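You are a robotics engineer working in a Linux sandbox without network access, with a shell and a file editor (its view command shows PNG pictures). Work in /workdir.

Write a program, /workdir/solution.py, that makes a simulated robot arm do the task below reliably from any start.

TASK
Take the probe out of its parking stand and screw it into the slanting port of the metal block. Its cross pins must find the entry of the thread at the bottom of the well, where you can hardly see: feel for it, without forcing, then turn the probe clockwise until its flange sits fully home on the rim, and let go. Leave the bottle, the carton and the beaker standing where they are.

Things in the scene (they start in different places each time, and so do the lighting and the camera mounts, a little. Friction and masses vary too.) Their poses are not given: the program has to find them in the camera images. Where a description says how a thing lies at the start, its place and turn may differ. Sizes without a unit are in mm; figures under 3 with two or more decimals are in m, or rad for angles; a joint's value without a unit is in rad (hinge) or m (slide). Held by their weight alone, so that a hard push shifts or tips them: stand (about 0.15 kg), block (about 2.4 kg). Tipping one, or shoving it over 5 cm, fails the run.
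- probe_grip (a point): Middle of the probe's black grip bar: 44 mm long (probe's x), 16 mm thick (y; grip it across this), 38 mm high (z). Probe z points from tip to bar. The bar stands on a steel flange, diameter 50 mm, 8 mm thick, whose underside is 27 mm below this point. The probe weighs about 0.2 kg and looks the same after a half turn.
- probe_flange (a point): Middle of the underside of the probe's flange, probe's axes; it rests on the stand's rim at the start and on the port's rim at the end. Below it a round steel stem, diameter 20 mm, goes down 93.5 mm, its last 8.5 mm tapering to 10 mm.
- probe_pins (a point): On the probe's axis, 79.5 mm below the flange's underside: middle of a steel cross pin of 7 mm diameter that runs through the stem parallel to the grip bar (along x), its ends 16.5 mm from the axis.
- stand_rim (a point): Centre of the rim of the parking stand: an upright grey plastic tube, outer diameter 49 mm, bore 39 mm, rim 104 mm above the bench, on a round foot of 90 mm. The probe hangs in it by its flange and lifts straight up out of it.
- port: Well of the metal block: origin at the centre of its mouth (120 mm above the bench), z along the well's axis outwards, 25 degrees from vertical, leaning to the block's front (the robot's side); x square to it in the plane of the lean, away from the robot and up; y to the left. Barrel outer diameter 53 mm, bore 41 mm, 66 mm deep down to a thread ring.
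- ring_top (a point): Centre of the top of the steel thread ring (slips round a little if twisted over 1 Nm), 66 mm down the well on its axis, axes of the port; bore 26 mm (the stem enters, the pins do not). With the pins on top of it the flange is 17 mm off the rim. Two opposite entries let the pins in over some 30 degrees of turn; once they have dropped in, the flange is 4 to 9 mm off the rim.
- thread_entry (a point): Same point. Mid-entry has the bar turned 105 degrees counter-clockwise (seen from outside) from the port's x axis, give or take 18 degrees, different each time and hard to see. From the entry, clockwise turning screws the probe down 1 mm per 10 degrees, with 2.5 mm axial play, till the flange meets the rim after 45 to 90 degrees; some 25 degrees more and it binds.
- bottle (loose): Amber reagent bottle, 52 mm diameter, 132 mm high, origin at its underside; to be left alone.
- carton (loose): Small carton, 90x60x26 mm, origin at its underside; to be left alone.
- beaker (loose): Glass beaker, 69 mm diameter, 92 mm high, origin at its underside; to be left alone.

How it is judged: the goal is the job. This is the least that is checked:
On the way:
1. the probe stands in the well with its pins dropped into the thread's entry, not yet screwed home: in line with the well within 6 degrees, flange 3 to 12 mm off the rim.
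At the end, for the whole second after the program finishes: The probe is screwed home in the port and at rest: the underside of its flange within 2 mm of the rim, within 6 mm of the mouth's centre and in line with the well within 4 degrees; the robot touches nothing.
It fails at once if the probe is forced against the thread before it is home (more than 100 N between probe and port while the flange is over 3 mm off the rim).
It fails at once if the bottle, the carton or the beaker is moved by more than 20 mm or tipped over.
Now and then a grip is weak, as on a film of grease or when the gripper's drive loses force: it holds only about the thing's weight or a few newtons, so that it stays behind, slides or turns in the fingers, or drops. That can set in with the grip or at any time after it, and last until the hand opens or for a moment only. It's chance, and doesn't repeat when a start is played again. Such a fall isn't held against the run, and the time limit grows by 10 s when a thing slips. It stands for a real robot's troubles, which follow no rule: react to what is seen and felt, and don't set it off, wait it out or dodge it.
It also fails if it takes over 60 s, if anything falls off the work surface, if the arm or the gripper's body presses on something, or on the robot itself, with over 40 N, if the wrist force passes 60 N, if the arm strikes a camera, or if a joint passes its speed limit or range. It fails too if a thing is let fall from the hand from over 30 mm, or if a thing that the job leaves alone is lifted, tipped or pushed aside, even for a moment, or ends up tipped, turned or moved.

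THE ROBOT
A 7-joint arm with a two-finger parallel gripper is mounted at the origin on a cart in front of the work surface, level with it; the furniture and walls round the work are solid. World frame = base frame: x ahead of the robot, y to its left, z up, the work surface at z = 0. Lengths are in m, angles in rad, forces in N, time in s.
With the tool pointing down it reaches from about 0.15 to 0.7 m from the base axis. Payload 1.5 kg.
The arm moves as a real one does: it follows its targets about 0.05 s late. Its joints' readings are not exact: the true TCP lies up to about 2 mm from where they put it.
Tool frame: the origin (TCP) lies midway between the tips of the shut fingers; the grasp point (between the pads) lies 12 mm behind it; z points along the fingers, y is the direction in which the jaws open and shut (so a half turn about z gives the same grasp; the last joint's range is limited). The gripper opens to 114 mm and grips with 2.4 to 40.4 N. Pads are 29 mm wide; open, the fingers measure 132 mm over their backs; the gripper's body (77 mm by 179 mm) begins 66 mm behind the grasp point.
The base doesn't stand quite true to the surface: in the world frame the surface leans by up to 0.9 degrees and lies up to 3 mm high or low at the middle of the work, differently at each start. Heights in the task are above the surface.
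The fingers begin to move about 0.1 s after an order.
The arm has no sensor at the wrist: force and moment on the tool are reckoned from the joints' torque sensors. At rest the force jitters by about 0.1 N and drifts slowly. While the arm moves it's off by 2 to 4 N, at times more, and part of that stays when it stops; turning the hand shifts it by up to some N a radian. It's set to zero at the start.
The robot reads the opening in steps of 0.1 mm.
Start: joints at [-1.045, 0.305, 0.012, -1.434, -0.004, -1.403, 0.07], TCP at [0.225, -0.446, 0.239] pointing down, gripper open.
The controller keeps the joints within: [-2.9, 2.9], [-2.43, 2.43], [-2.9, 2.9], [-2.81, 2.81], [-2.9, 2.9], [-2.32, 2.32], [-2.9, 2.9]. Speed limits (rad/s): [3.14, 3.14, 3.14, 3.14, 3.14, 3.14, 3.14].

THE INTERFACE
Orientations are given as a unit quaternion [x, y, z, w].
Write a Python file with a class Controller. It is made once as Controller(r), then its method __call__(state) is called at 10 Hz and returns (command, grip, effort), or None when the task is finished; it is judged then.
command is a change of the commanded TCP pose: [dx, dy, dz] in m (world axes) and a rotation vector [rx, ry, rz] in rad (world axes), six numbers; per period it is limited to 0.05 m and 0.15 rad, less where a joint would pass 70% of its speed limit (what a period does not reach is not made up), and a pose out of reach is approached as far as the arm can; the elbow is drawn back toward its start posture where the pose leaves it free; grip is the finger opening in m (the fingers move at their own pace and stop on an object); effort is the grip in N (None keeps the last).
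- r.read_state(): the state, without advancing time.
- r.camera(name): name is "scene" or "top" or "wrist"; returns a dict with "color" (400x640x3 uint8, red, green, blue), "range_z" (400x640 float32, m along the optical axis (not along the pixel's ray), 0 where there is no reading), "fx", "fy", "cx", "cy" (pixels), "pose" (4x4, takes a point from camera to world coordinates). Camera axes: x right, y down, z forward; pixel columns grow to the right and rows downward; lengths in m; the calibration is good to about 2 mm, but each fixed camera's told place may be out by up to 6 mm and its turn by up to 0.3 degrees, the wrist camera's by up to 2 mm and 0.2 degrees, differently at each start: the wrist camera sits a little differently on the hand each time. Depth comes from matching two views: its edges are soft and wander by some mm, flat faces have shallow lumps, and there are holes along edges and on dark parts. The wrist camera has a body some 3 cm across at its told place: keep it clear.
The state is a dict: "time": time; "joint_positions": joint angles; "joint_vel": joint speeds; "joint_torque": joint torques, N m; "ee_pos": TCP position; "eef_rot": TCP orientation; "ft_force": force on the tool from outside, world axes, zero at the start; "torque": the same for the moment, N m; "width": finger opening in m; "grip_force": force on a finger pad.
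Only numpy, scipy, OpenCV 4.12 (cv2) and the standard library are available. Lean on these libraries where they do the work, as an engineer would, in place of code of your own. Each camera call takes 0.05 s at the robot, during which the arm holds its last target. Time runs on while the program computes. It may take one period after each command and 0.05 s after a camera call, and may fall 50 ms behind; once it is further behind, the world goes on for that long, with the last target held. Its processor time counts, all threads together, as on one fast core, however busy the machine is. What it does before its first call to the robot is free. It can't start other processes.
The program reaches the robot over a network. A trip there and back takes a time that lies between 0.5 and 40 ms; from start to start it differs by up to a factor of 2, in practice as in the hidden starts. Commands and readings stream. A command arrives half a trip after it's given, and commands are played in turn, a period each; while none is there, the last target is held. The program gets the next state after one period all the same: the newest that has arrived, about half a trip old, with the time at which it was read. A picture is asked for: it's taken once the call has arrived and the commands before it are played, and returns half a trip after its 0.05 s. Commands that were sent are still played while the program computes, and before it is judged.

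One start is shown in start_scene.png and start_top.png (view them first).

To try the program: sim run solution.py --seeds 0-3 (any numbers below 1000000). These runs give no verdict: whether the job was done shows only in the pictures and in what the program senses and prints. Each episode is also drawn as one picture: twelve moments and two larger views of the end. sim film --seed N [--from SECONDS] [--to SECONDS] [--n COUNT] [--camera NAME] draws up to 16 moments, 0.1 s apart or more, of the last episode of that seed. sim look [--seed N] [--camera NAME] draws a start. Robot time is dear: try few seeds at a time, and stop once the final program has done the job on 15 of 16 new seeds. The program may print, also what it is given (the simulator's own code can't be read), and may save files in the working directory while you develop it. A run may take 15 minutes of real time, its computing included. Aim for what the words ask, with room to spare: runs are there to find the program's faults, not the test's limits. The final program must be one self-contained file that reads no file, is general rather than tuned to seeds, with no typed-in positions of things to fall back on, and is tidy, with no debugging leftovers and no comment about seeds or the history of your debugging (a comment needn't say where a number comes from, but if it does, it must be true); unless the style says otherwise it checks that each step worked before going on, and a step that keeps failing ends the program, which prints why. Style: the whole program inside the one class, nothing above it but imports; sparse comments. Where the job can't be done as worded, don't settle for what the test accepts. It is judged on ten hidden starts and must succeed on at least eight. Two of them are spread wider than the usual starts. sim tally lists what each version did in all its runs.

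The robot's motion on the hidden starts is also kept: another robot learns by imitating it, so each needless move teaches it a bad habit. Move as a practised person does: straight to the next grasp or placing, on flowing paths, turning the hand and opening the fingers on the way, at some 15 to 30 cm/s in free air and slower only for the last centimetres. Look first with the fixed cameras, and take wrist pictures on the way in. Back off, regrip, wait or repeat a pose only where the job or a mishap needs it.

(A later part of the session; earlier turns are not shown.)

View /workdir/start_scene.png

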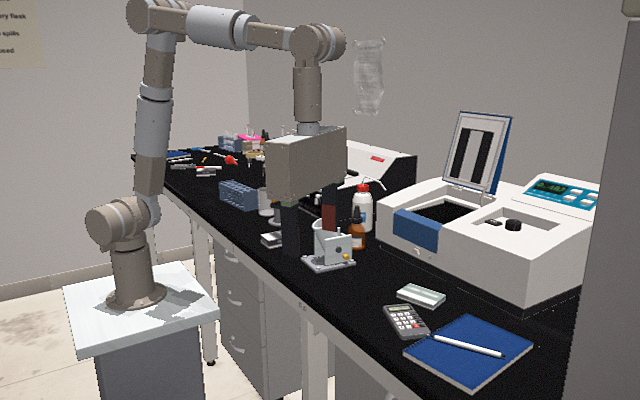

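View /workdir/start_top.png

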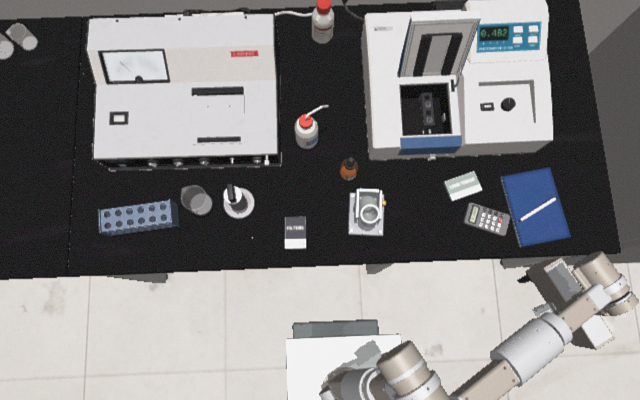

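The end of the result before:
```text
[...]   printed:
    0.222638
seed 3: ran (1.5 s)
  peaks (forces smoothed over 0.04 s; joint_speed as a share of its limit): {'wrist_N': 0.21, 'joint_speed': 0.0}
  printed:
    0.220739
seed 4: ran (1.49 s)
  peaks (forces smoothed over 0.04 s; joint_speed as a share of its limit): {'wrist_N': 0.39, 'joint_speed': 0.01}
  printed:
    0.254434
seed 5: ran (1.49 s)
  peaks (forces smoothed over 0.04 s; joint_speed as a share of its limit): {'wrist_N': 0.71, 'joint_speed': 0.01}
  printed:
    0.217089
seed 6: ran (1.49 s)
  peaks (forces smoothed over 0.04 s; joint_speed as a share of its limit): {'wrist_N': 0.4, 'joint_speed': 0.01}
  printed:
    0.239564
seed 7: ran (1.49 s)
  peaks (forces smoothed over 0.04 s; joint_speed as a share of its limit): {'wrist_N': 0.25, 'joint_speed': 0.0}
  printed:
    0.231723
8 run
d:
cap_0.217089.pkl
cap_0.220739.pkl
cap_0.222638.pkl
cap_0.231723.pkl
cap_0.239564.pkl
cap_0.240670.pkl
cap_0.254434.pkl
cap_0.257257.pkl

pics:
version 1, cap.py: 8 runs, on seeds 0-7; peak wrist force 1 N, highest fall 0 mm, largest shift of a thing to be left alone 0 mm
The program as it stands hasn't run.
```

```bash
cd /workdir; i=0; for t in 0.240670 0.257257 0.222638 0.220739 0.254434 0.217089 0.239564 0.231723; do mv d/cap_$t.pkl d/s$i.pkl; i=$((i+1)); done
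cat > u.py <<'E'
import numpy as np, pickle, cv2
np.set_printoptions(precision=4,suppress=True,linewidth=150)
def cloud(c):
    z=c['range_z']; v,u=np.mgrid[:400,:640]
    P=np.stack([(u-c['cx'])/c['fx']*z,(v-c['cy'])/c['fy']*z,z],-1)
    return P@c['pose'][:3,:3].T+c['pose'][:3,3]
def L(f): return pickle.load(open(f,'rb'))
E
cat > v.py <<'E'
from u import *
rows=[];sc=[]
for i in range(8):
    d=L(f'd/s{i}.pkl');c=d['top'];P=cloud(c)
    h=cv2.applyColorMap(np.clip((P[...,2]+.01)/.18*255,0,255).astype(np.uint8),cv2.COLORMAP_TURBO);h[c['range_z']==0]=0
    s=np.s_[130:280,150:450]
    rows.append(cv2.resize(np.hstack([c['color'][s][...,::-1],h[s]]),None,fx=3,fy=3,interpolation=cv2.INTER_NEAREST))
    sc.append(cv2.resize(d['scene']['color'][130:330,200:450,::-1],None,fx=2,fy=2))
cv2.imwrite('a.png',np.vstack(rows[:4]));cv2.imwrite('b.png',np.vstack(rows[4:]))
cv2.imwrite('c.png',np.vstack([np.hstack(sc[:4]),np.hstack(sc[4:])]))
E
python3 v.py; python3 -c "import matplotlib; print('mpl')"
```

View /workdir/a.png

View /workdir/b.png

View /workdir/c.png

```text
Traceback (most recent call last):
  File "<string>", line 1, in <module>
    import matplotlib; print('mpl')
    ^^^^^^^^^^^^^^^^^
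ModuleNotFoundError: No module named 'matplotlib'
```

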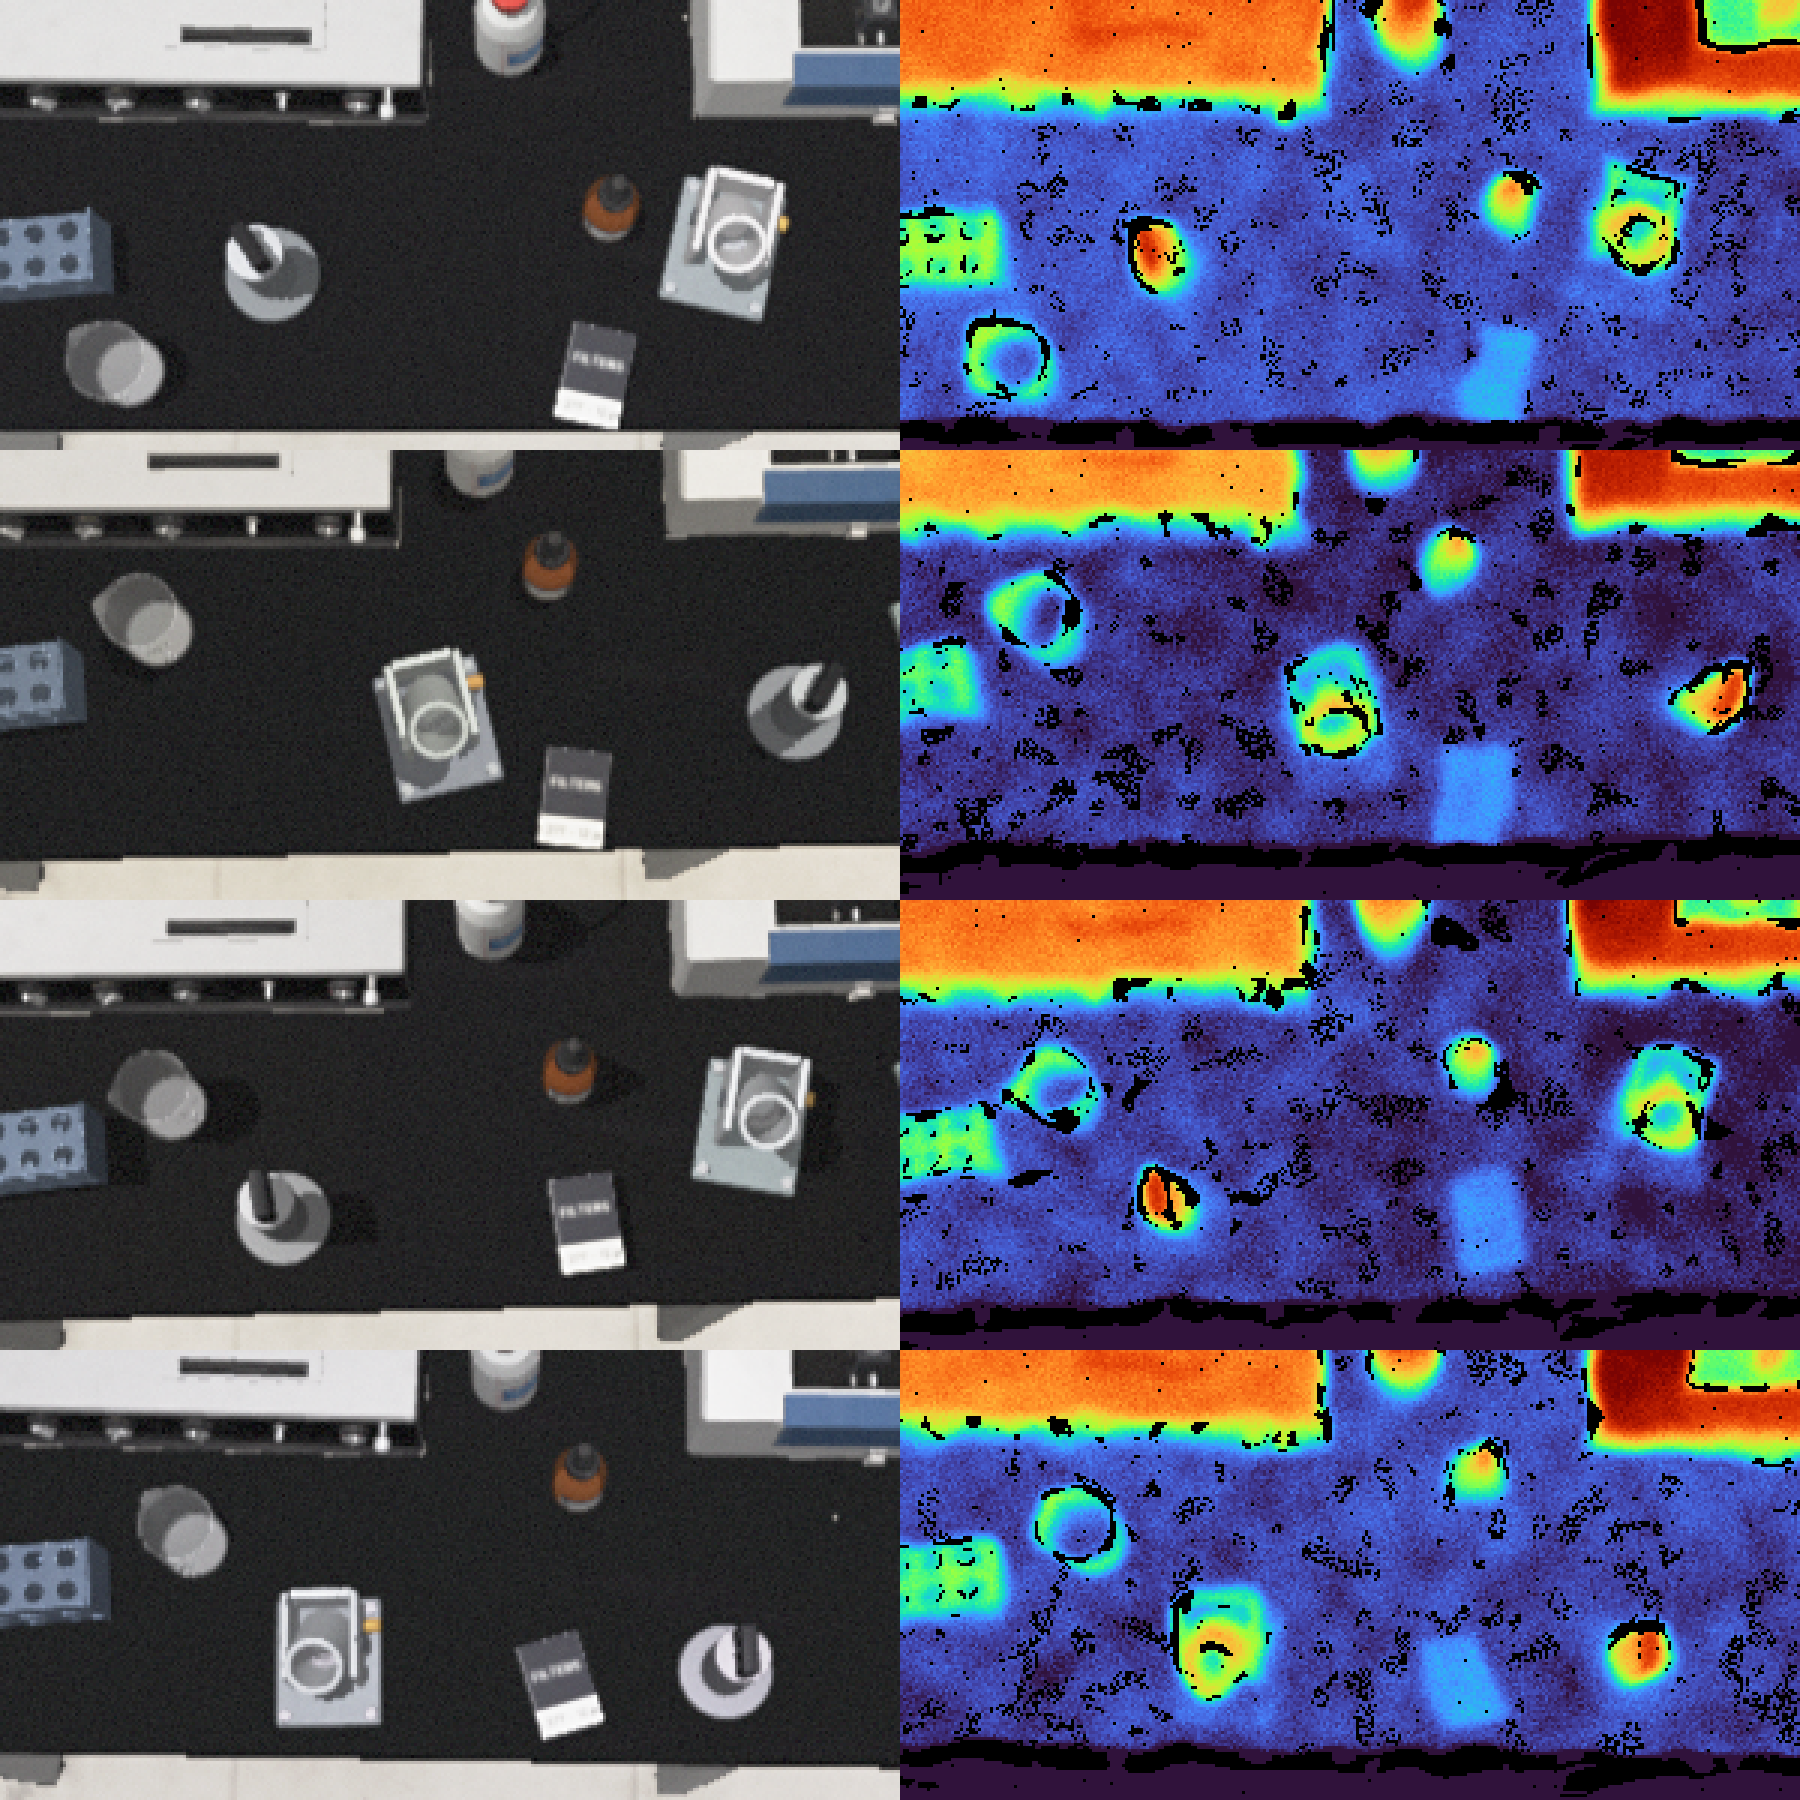

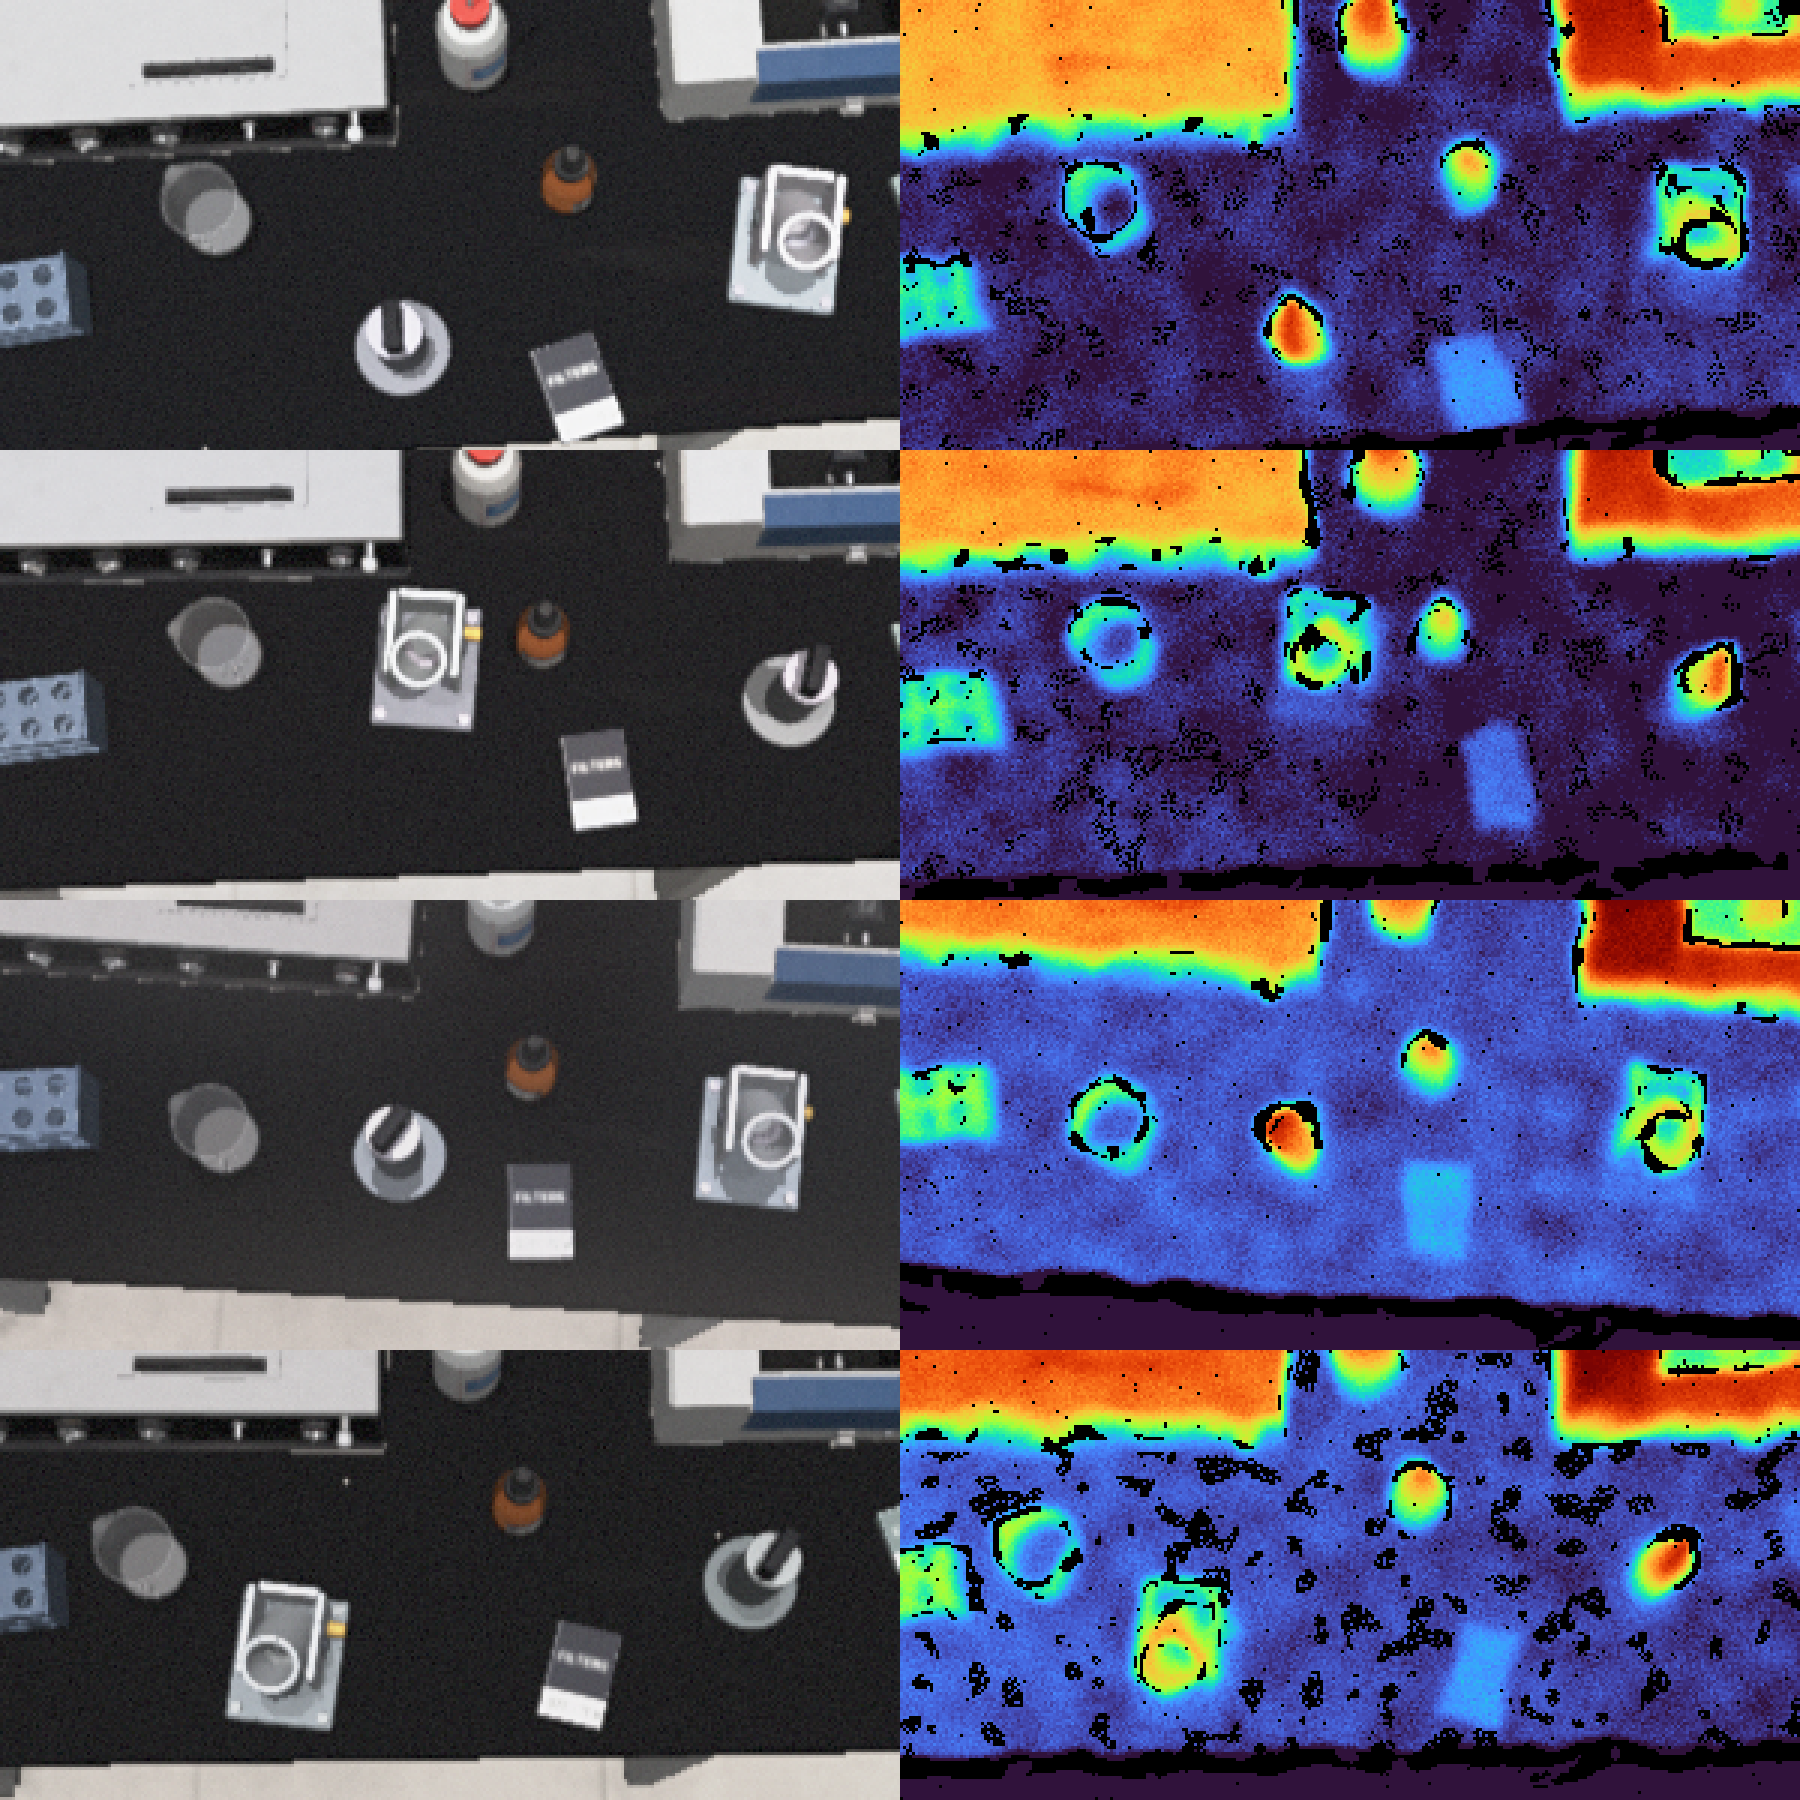

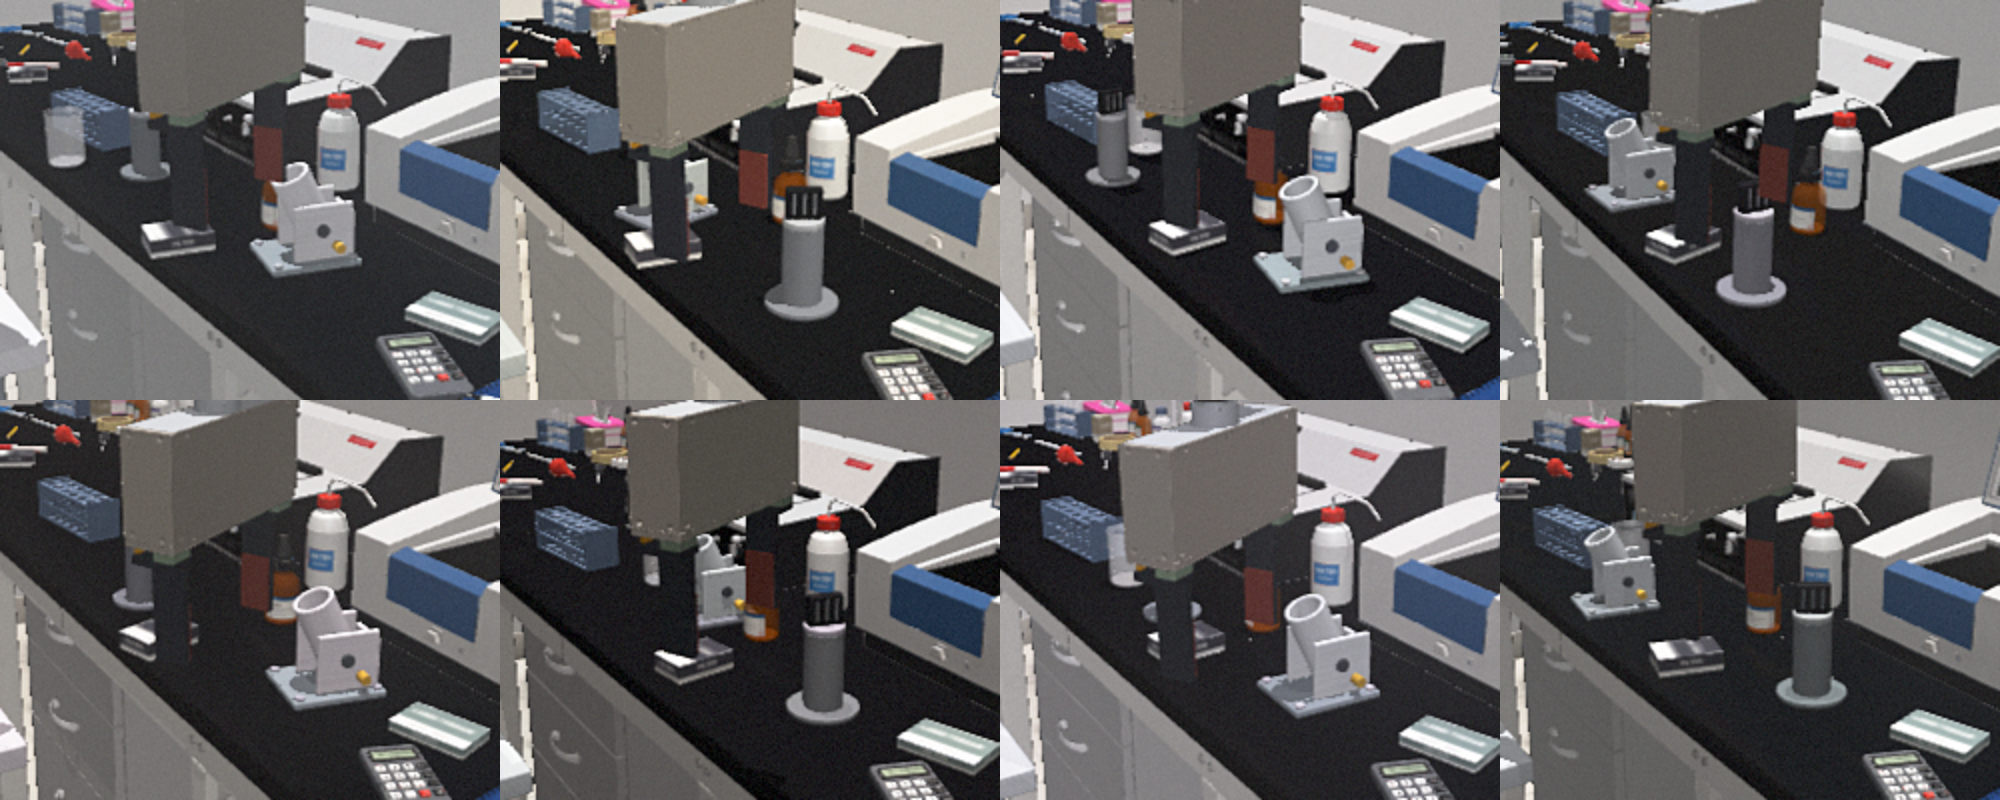

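```bash
cd /workdir; cat > v2.py <<'E'
from u import *
for i in range(8):
    d=L(f'd/s{i}.pkl');c=d['top'];P=cloud(c);col=c['color'].astype(float);g=col.mean(2)
    ok=(c['range_z']>0)&(np.hypot(P[...,0],P[...,1])<.8)&(P[...,0]>.2)
    m=ok&(abs(P[...,2])<.03)
    Q=P[m]
    for k in range(4):
        A=np.c_[Q[:,:2],np.ones(len(Q))];w=np.linalg.lstsq(A,Q[:,2],rcond=None)[0];e=Q[:,2]-A@w;Q=Q[abs(e)<2.3*e.std()]
    print(i,'plane deg',np.degrees(w[:2]),'z',w@[.42,0,1],e.std(),'xmin',np.percentile(Q[:,0],.5))
    h=P[...,2]-P[...,:2]@w[:2]-w[2]
    n,lab=cv2.connectedComponents(cv2.morphologyEx((ok&(h>.095)).astype(np.uint8),cv2.MORPH_CLOSE,np.ones((3,3))))
    for k in range(1,n):
        m=(lab==k)&ok&(h>.095)
        if m.sum()<15 or m.sum()>900: continue
        print('   ',m.sum(),P[m].mean(0)[:2],'top %.3f'%np.percentile(h[m],95),'g',np.percentile(g[m],[10,50,90]).round(),'sat %.1f'%np.ptp(col[m],axis=1).mean())
E
python3 v2.py
```

```text
0 plane deg [0.0409 0.19  ] z 0.005875931099068268 0.0047868832847359245 xmin 0.36034738140069783
    271 [0.7185 0.0768] top 0.143 g [108. 174. 229.] sat 44.9
    91 [ 0.7371 -0.267 ] top 0.104 g [ 64.  79. 134.] sat 2.4
    54 [ 0.5528 -0.0134] top 0.117 g [50. 55. 69.] sat 2.6
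    44 [ 0.5304 -0.1168] top 0.107 g [171. 188. 240.] sat 1.7
    23 [ 0.5082 -0.1486] top 0.102 g [167. 217. 240.] sat 1.6
    159 [0.4969 0.3028] top 0.144 g [ 50.  91. 232.] sat 3.7
1 plane deg [-0.7229 -0.1274] z -5.587438207796044e-07 0.005041140027523277 xmin 0.3526875267919566
    344 [0.7172 0.0845] top 0.150 g [101. 143. 215.] sat 57.0
    111 [ 0.7311 -0.2561] top 0.104 g [ 53.  71. 105.] sat 2.9
    44 [0.6091 0.0174] top 0.116 g [38. 45. 69.] sat 2.8
    198 [ 0.464  -0.2101] top 0.143 g [ 43.  78. 209.] sat 2.2
    50 [0.467 0.131] top 0.112 g [145. 184. 207.] sat 6.5
2 plane deg [0.1227 0.4408] z -0.0009912923682091428 0.005171264555845161 xmin 0.36254843450629887
    76 [ 0.7356 -0.2652] top 0.105 g [ 56.  75. 127.] sat 2.4
    297 [0.7228 0.0775] top 0.145 g [105. 136. 228.] sat 45.4
    41 [0.5741 0.0027] top 0.113 g [36. 48. 70.] sat 2.8
    46 [ 0.5298 -0.1649] top 0.108 g [138. 165. 222.] sat 2.8
    19 [ 0.4947 -0.1855] top 0.100 g [152. 173. 231.] sat 2.8
    135 [0.4438 0.2878] top 0.147 g [ 56.  83. 223.] sat 2.0
3 plane deg [ 0.6671 -0.3316] z 0.0035608693390441143 0.0050025844970237225 xmin 0.3576072549423018
    307 [0.7152 0.0746] top 0.144 g [113. 173. 223.] sat 46.1
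    100 [ 0.7308 -0.2678] top 0.106 g [ 46.  72. 113.] sat 3.1
    37 [0.6111 0.0003] top 0.116 g [41. 50. 73.] sat 2.4
    138 [0.436 0.239] top 0.110 g [125. 152. 222.] sat 5.7
    176 [ 0.4336 -0.1406] top 0.140 g [ 53.  88. 229.] sat 5.8
4 plane deg [-0.5521 -0.4912] z -0.0026808941758716736 0.004977997898606939 xmin 0.35145819376323767
    112 [ 0.7292 -0.2675] top 0.106 g [ 38.  72. 103.] sat 3.2
    305 [0.7133 0.078 ] top 0.146 g [119. 173. 240.] sat 53.8
    75 [ 0.5809 -0.0022] top 0.121 g [40. 52. 81.] sat 2.3
    38 [ 0.5188 -0.1968] top 0.106 g [132. 174. 241.] sat 3.4
    24 [ 0.4908 -0.2265] top 0.102 g [147. 247. 249.] sat 2.0
    235 [0.4366 0.1626] top 0.148 g [ 56. 124. 243.] sat 5.8
5 plane deg [-0.1328  0.4822] z -0.006827302195535134 0.005154719373858051 xmin 0.35758364204293935
    296 [0.7198 0.0748] top 0.148 g [118. 164. 235.] sat 59.4
    80 [ 0.7346 -0.2643] top 0.105 g [51. 71. 95.] sat 3.2
    39 [0.5688 0.0279] top 0.112 g [35. 45. 84.] sat 2.9
    39 [0.5597 0.1308] top 0.106 g [133. 152. 225.] sat 1.9
    181 [ 0.501  -0.2128] top 0.142 g [ 42.  70. 237.] sat 5.1
6 plane deg [-0.6242 -0.2257] z 0.008536435998119575 0.005027980693433597 xmin 0.3574823033369452
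    370 [0.7194 0.0759] top 0.152 g [110. 148. 211.] sat 43.9
    87 [ 0.7372 -0.269 ] top 0.105 g [ 67.  77. 103.] sat 2.5
    46 [0.5708 0.0414] top 0.117 g [42. 48. 63.] sat 3.3
    186 [0.4831 0.1624] top 0.144 g [ 50. 100. 235.] sat 4.2
7 plane deg [0.4746 0.4874] z 0.0044012415628967615 0.004836038038036289 xmin 0.35928592654451486
    128 [ 0.7372 -0.2608] top 0.109 g [40. 64. 90.] sat 2.7
    327 [0.7181 0.0781] top 0.148 g [ 98. 148. 210.] sat 44.9
    70 [0.5853 0.0316] top 0.118 g [32. 43. 69.] sat 3.0
    162 [ 0.5061 -0.1833] top 0.145 g [ 42.  70. 202.] sat 3.3
    133 [0.4429 0.2538] top 0.110 g [100. 138. 214.] sat 5.2
```

```bash
cd /workdir; cat > ex.py <<'E'
import numpy as np, pickle, cv2
from scipy.spatial.transform import Rotation as Ro
class Controller:
    def __init__(s,r):
        s.r=r; s.g=s.run(); s.log=[]; s.pics=[]; s.grip=.07
    def __call__(s,st):
        s.st=st
        c=next(s.g,None)
        s.log.append((st,s.p.copy(),s.R.as_quat()))
        if c is None: pickle.dump((s.log,s.pics),open('d/ex_%s.pkl'%s.tag,'wb'))
        return c
    def mv(s,p,R,T,shots=()):
        p0,R0=s.p.copy(),s.R; w=(R*R0.inv()).as_rotvec(); n=int(T*10)
        for i in range(1,n+1):
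            u=i/n;u=u*u*(3-2*u)
            pn=p0+(np.array(p)-p0)*u;Rn=Ro.from_rotvec(w*u)*R0
            c=np.r_[pn-s.p,(Rn*s.R.inv()).as_rotvec()];s.p,s.R=pn,Rn
            yield c,s.grip,40
            if i in shots: s.shot()
    def shot(s): s.pics.append((s.r.camera('wrist'),s.r.read_state()))
    def run(s):
        s.p=s.st['ee_pos'].copy();s.R=Ro.from_quat(s.st['eef_rot'])
        s.tag='%.3f'%s.r.camera('top')['pose'][0,3]
        B,yaw,S,by={'0.241':([.51,-.125],-11,[.497,.303],30),'0.221':([.43,.24],0,[.4336,-.1406],0)}[s.tag]
        D=lambda a:Ro.from_euler('xz',[180,a],degrees=True)
        yield from s.mv([B[0]-.02,B[1],.24],D(0),3,(20,))
        yield from s.mv(s.p,s.R,.3);s.shot()
        yield from s.mv([B[0],B[1]+.03,.19],D(90),1.5)
        yield from s.mv(s.p,s.R,.3);s.shot()
        yield from s.mv([S[0],S[1],.22],D(by),2.5,(18,22))
        yield from s.mv(s.p,s.R,.3);s.shot()
        yield from s.mv([S[0],S[1],.124],D(by),1.2);s.shot()
        s.grip=0
        yield from s.mv(s.p,s.R,1.2);s.shot()
        yield from s.mv([S[0],S[1],.26],D(by),1.5)
        yield from s.mv(s.p,s.R,.5);s.shot()
        Rp=Ro.from_euler('yz',[-25,yaw],degrees=True)
        yield from s.mv(np.r_[B,.12]+Rp.apply([0,0,.15]),Rp*D(118),3,(18,22,26))
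        yield from s.mv(s.p,s.R,.5);s.shot()
        yield from s.mv(s.p+Rp.apply([0,0,.05]),s.R,1.5)
        yield from s.mv(s.p,s.R,.5)
        yield from s.mv(s.p-Rp.apply([0,0,.05]),s.R,2.5)
        yield from s.mv(s.p,s.R,.5)
        yield from s.mv(s.p,Rp*D(0),3)
        yield from s.mv(s.p,s.R,.5)
E
sim run ex.py --seeds 0; sim run ex.py --seeds 3; ls d pics
cat > v3.py <<'E'
from u import *
for t,o in (('0.241','a'),('0.221','b')):
    log,pics=L(f'd/ex_{t}.pkl')
    im=[p['color'][...,::-1] for p,_ in pics]; im+=[im[0]*0]*(15-len(im))
    for k,j in ((13,1),(14,5)):
        c=pics[j][0];P=cloud(c);h=cv2.applyColorMap(np.clip((P[...,2]+.01)/.18*255,0,255).astype(np.uint8),cv2.COLORMAP_TURBO);h[c['range_z']==0]=0;im[k]=h
    cv2.imwrite(o+'.png',np.vstack([np.hstack(im[i:i+3]) for i in range(0,15,3)]))
E
python3 v3.py
```

View /workdir/a.png

View /workdir/b.png

```text
seed 0: ran (26.71 s)
  peaks (forces smoothed over 0.04 s; joint_speed as a share of its limit): {'wrist_N': 5.2, 'joint_speed': 0.48}
seed 0 drawn, picture: /workdir/pics/film_9_0.png
1 run
seed 3: ran (26.56 s)
  peaks (forces smoothed over 0.04 s; joint_speed as a share of its limit): {'wrist_N': 6.74, 'joint_speed': 0.47}
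seed 3 drawn, picture: /workdir/pics/film_10_3.png
1 run
d:
ex_0.221.pkl
ex_0.241.pkl
s0.pkl
s1.pkl
s2.pkl
s3.pkl
s4.pkl
s5.pkl
s6.pkl
s7.pkl

pics:
film_10_3.png
film_9_0.png
```

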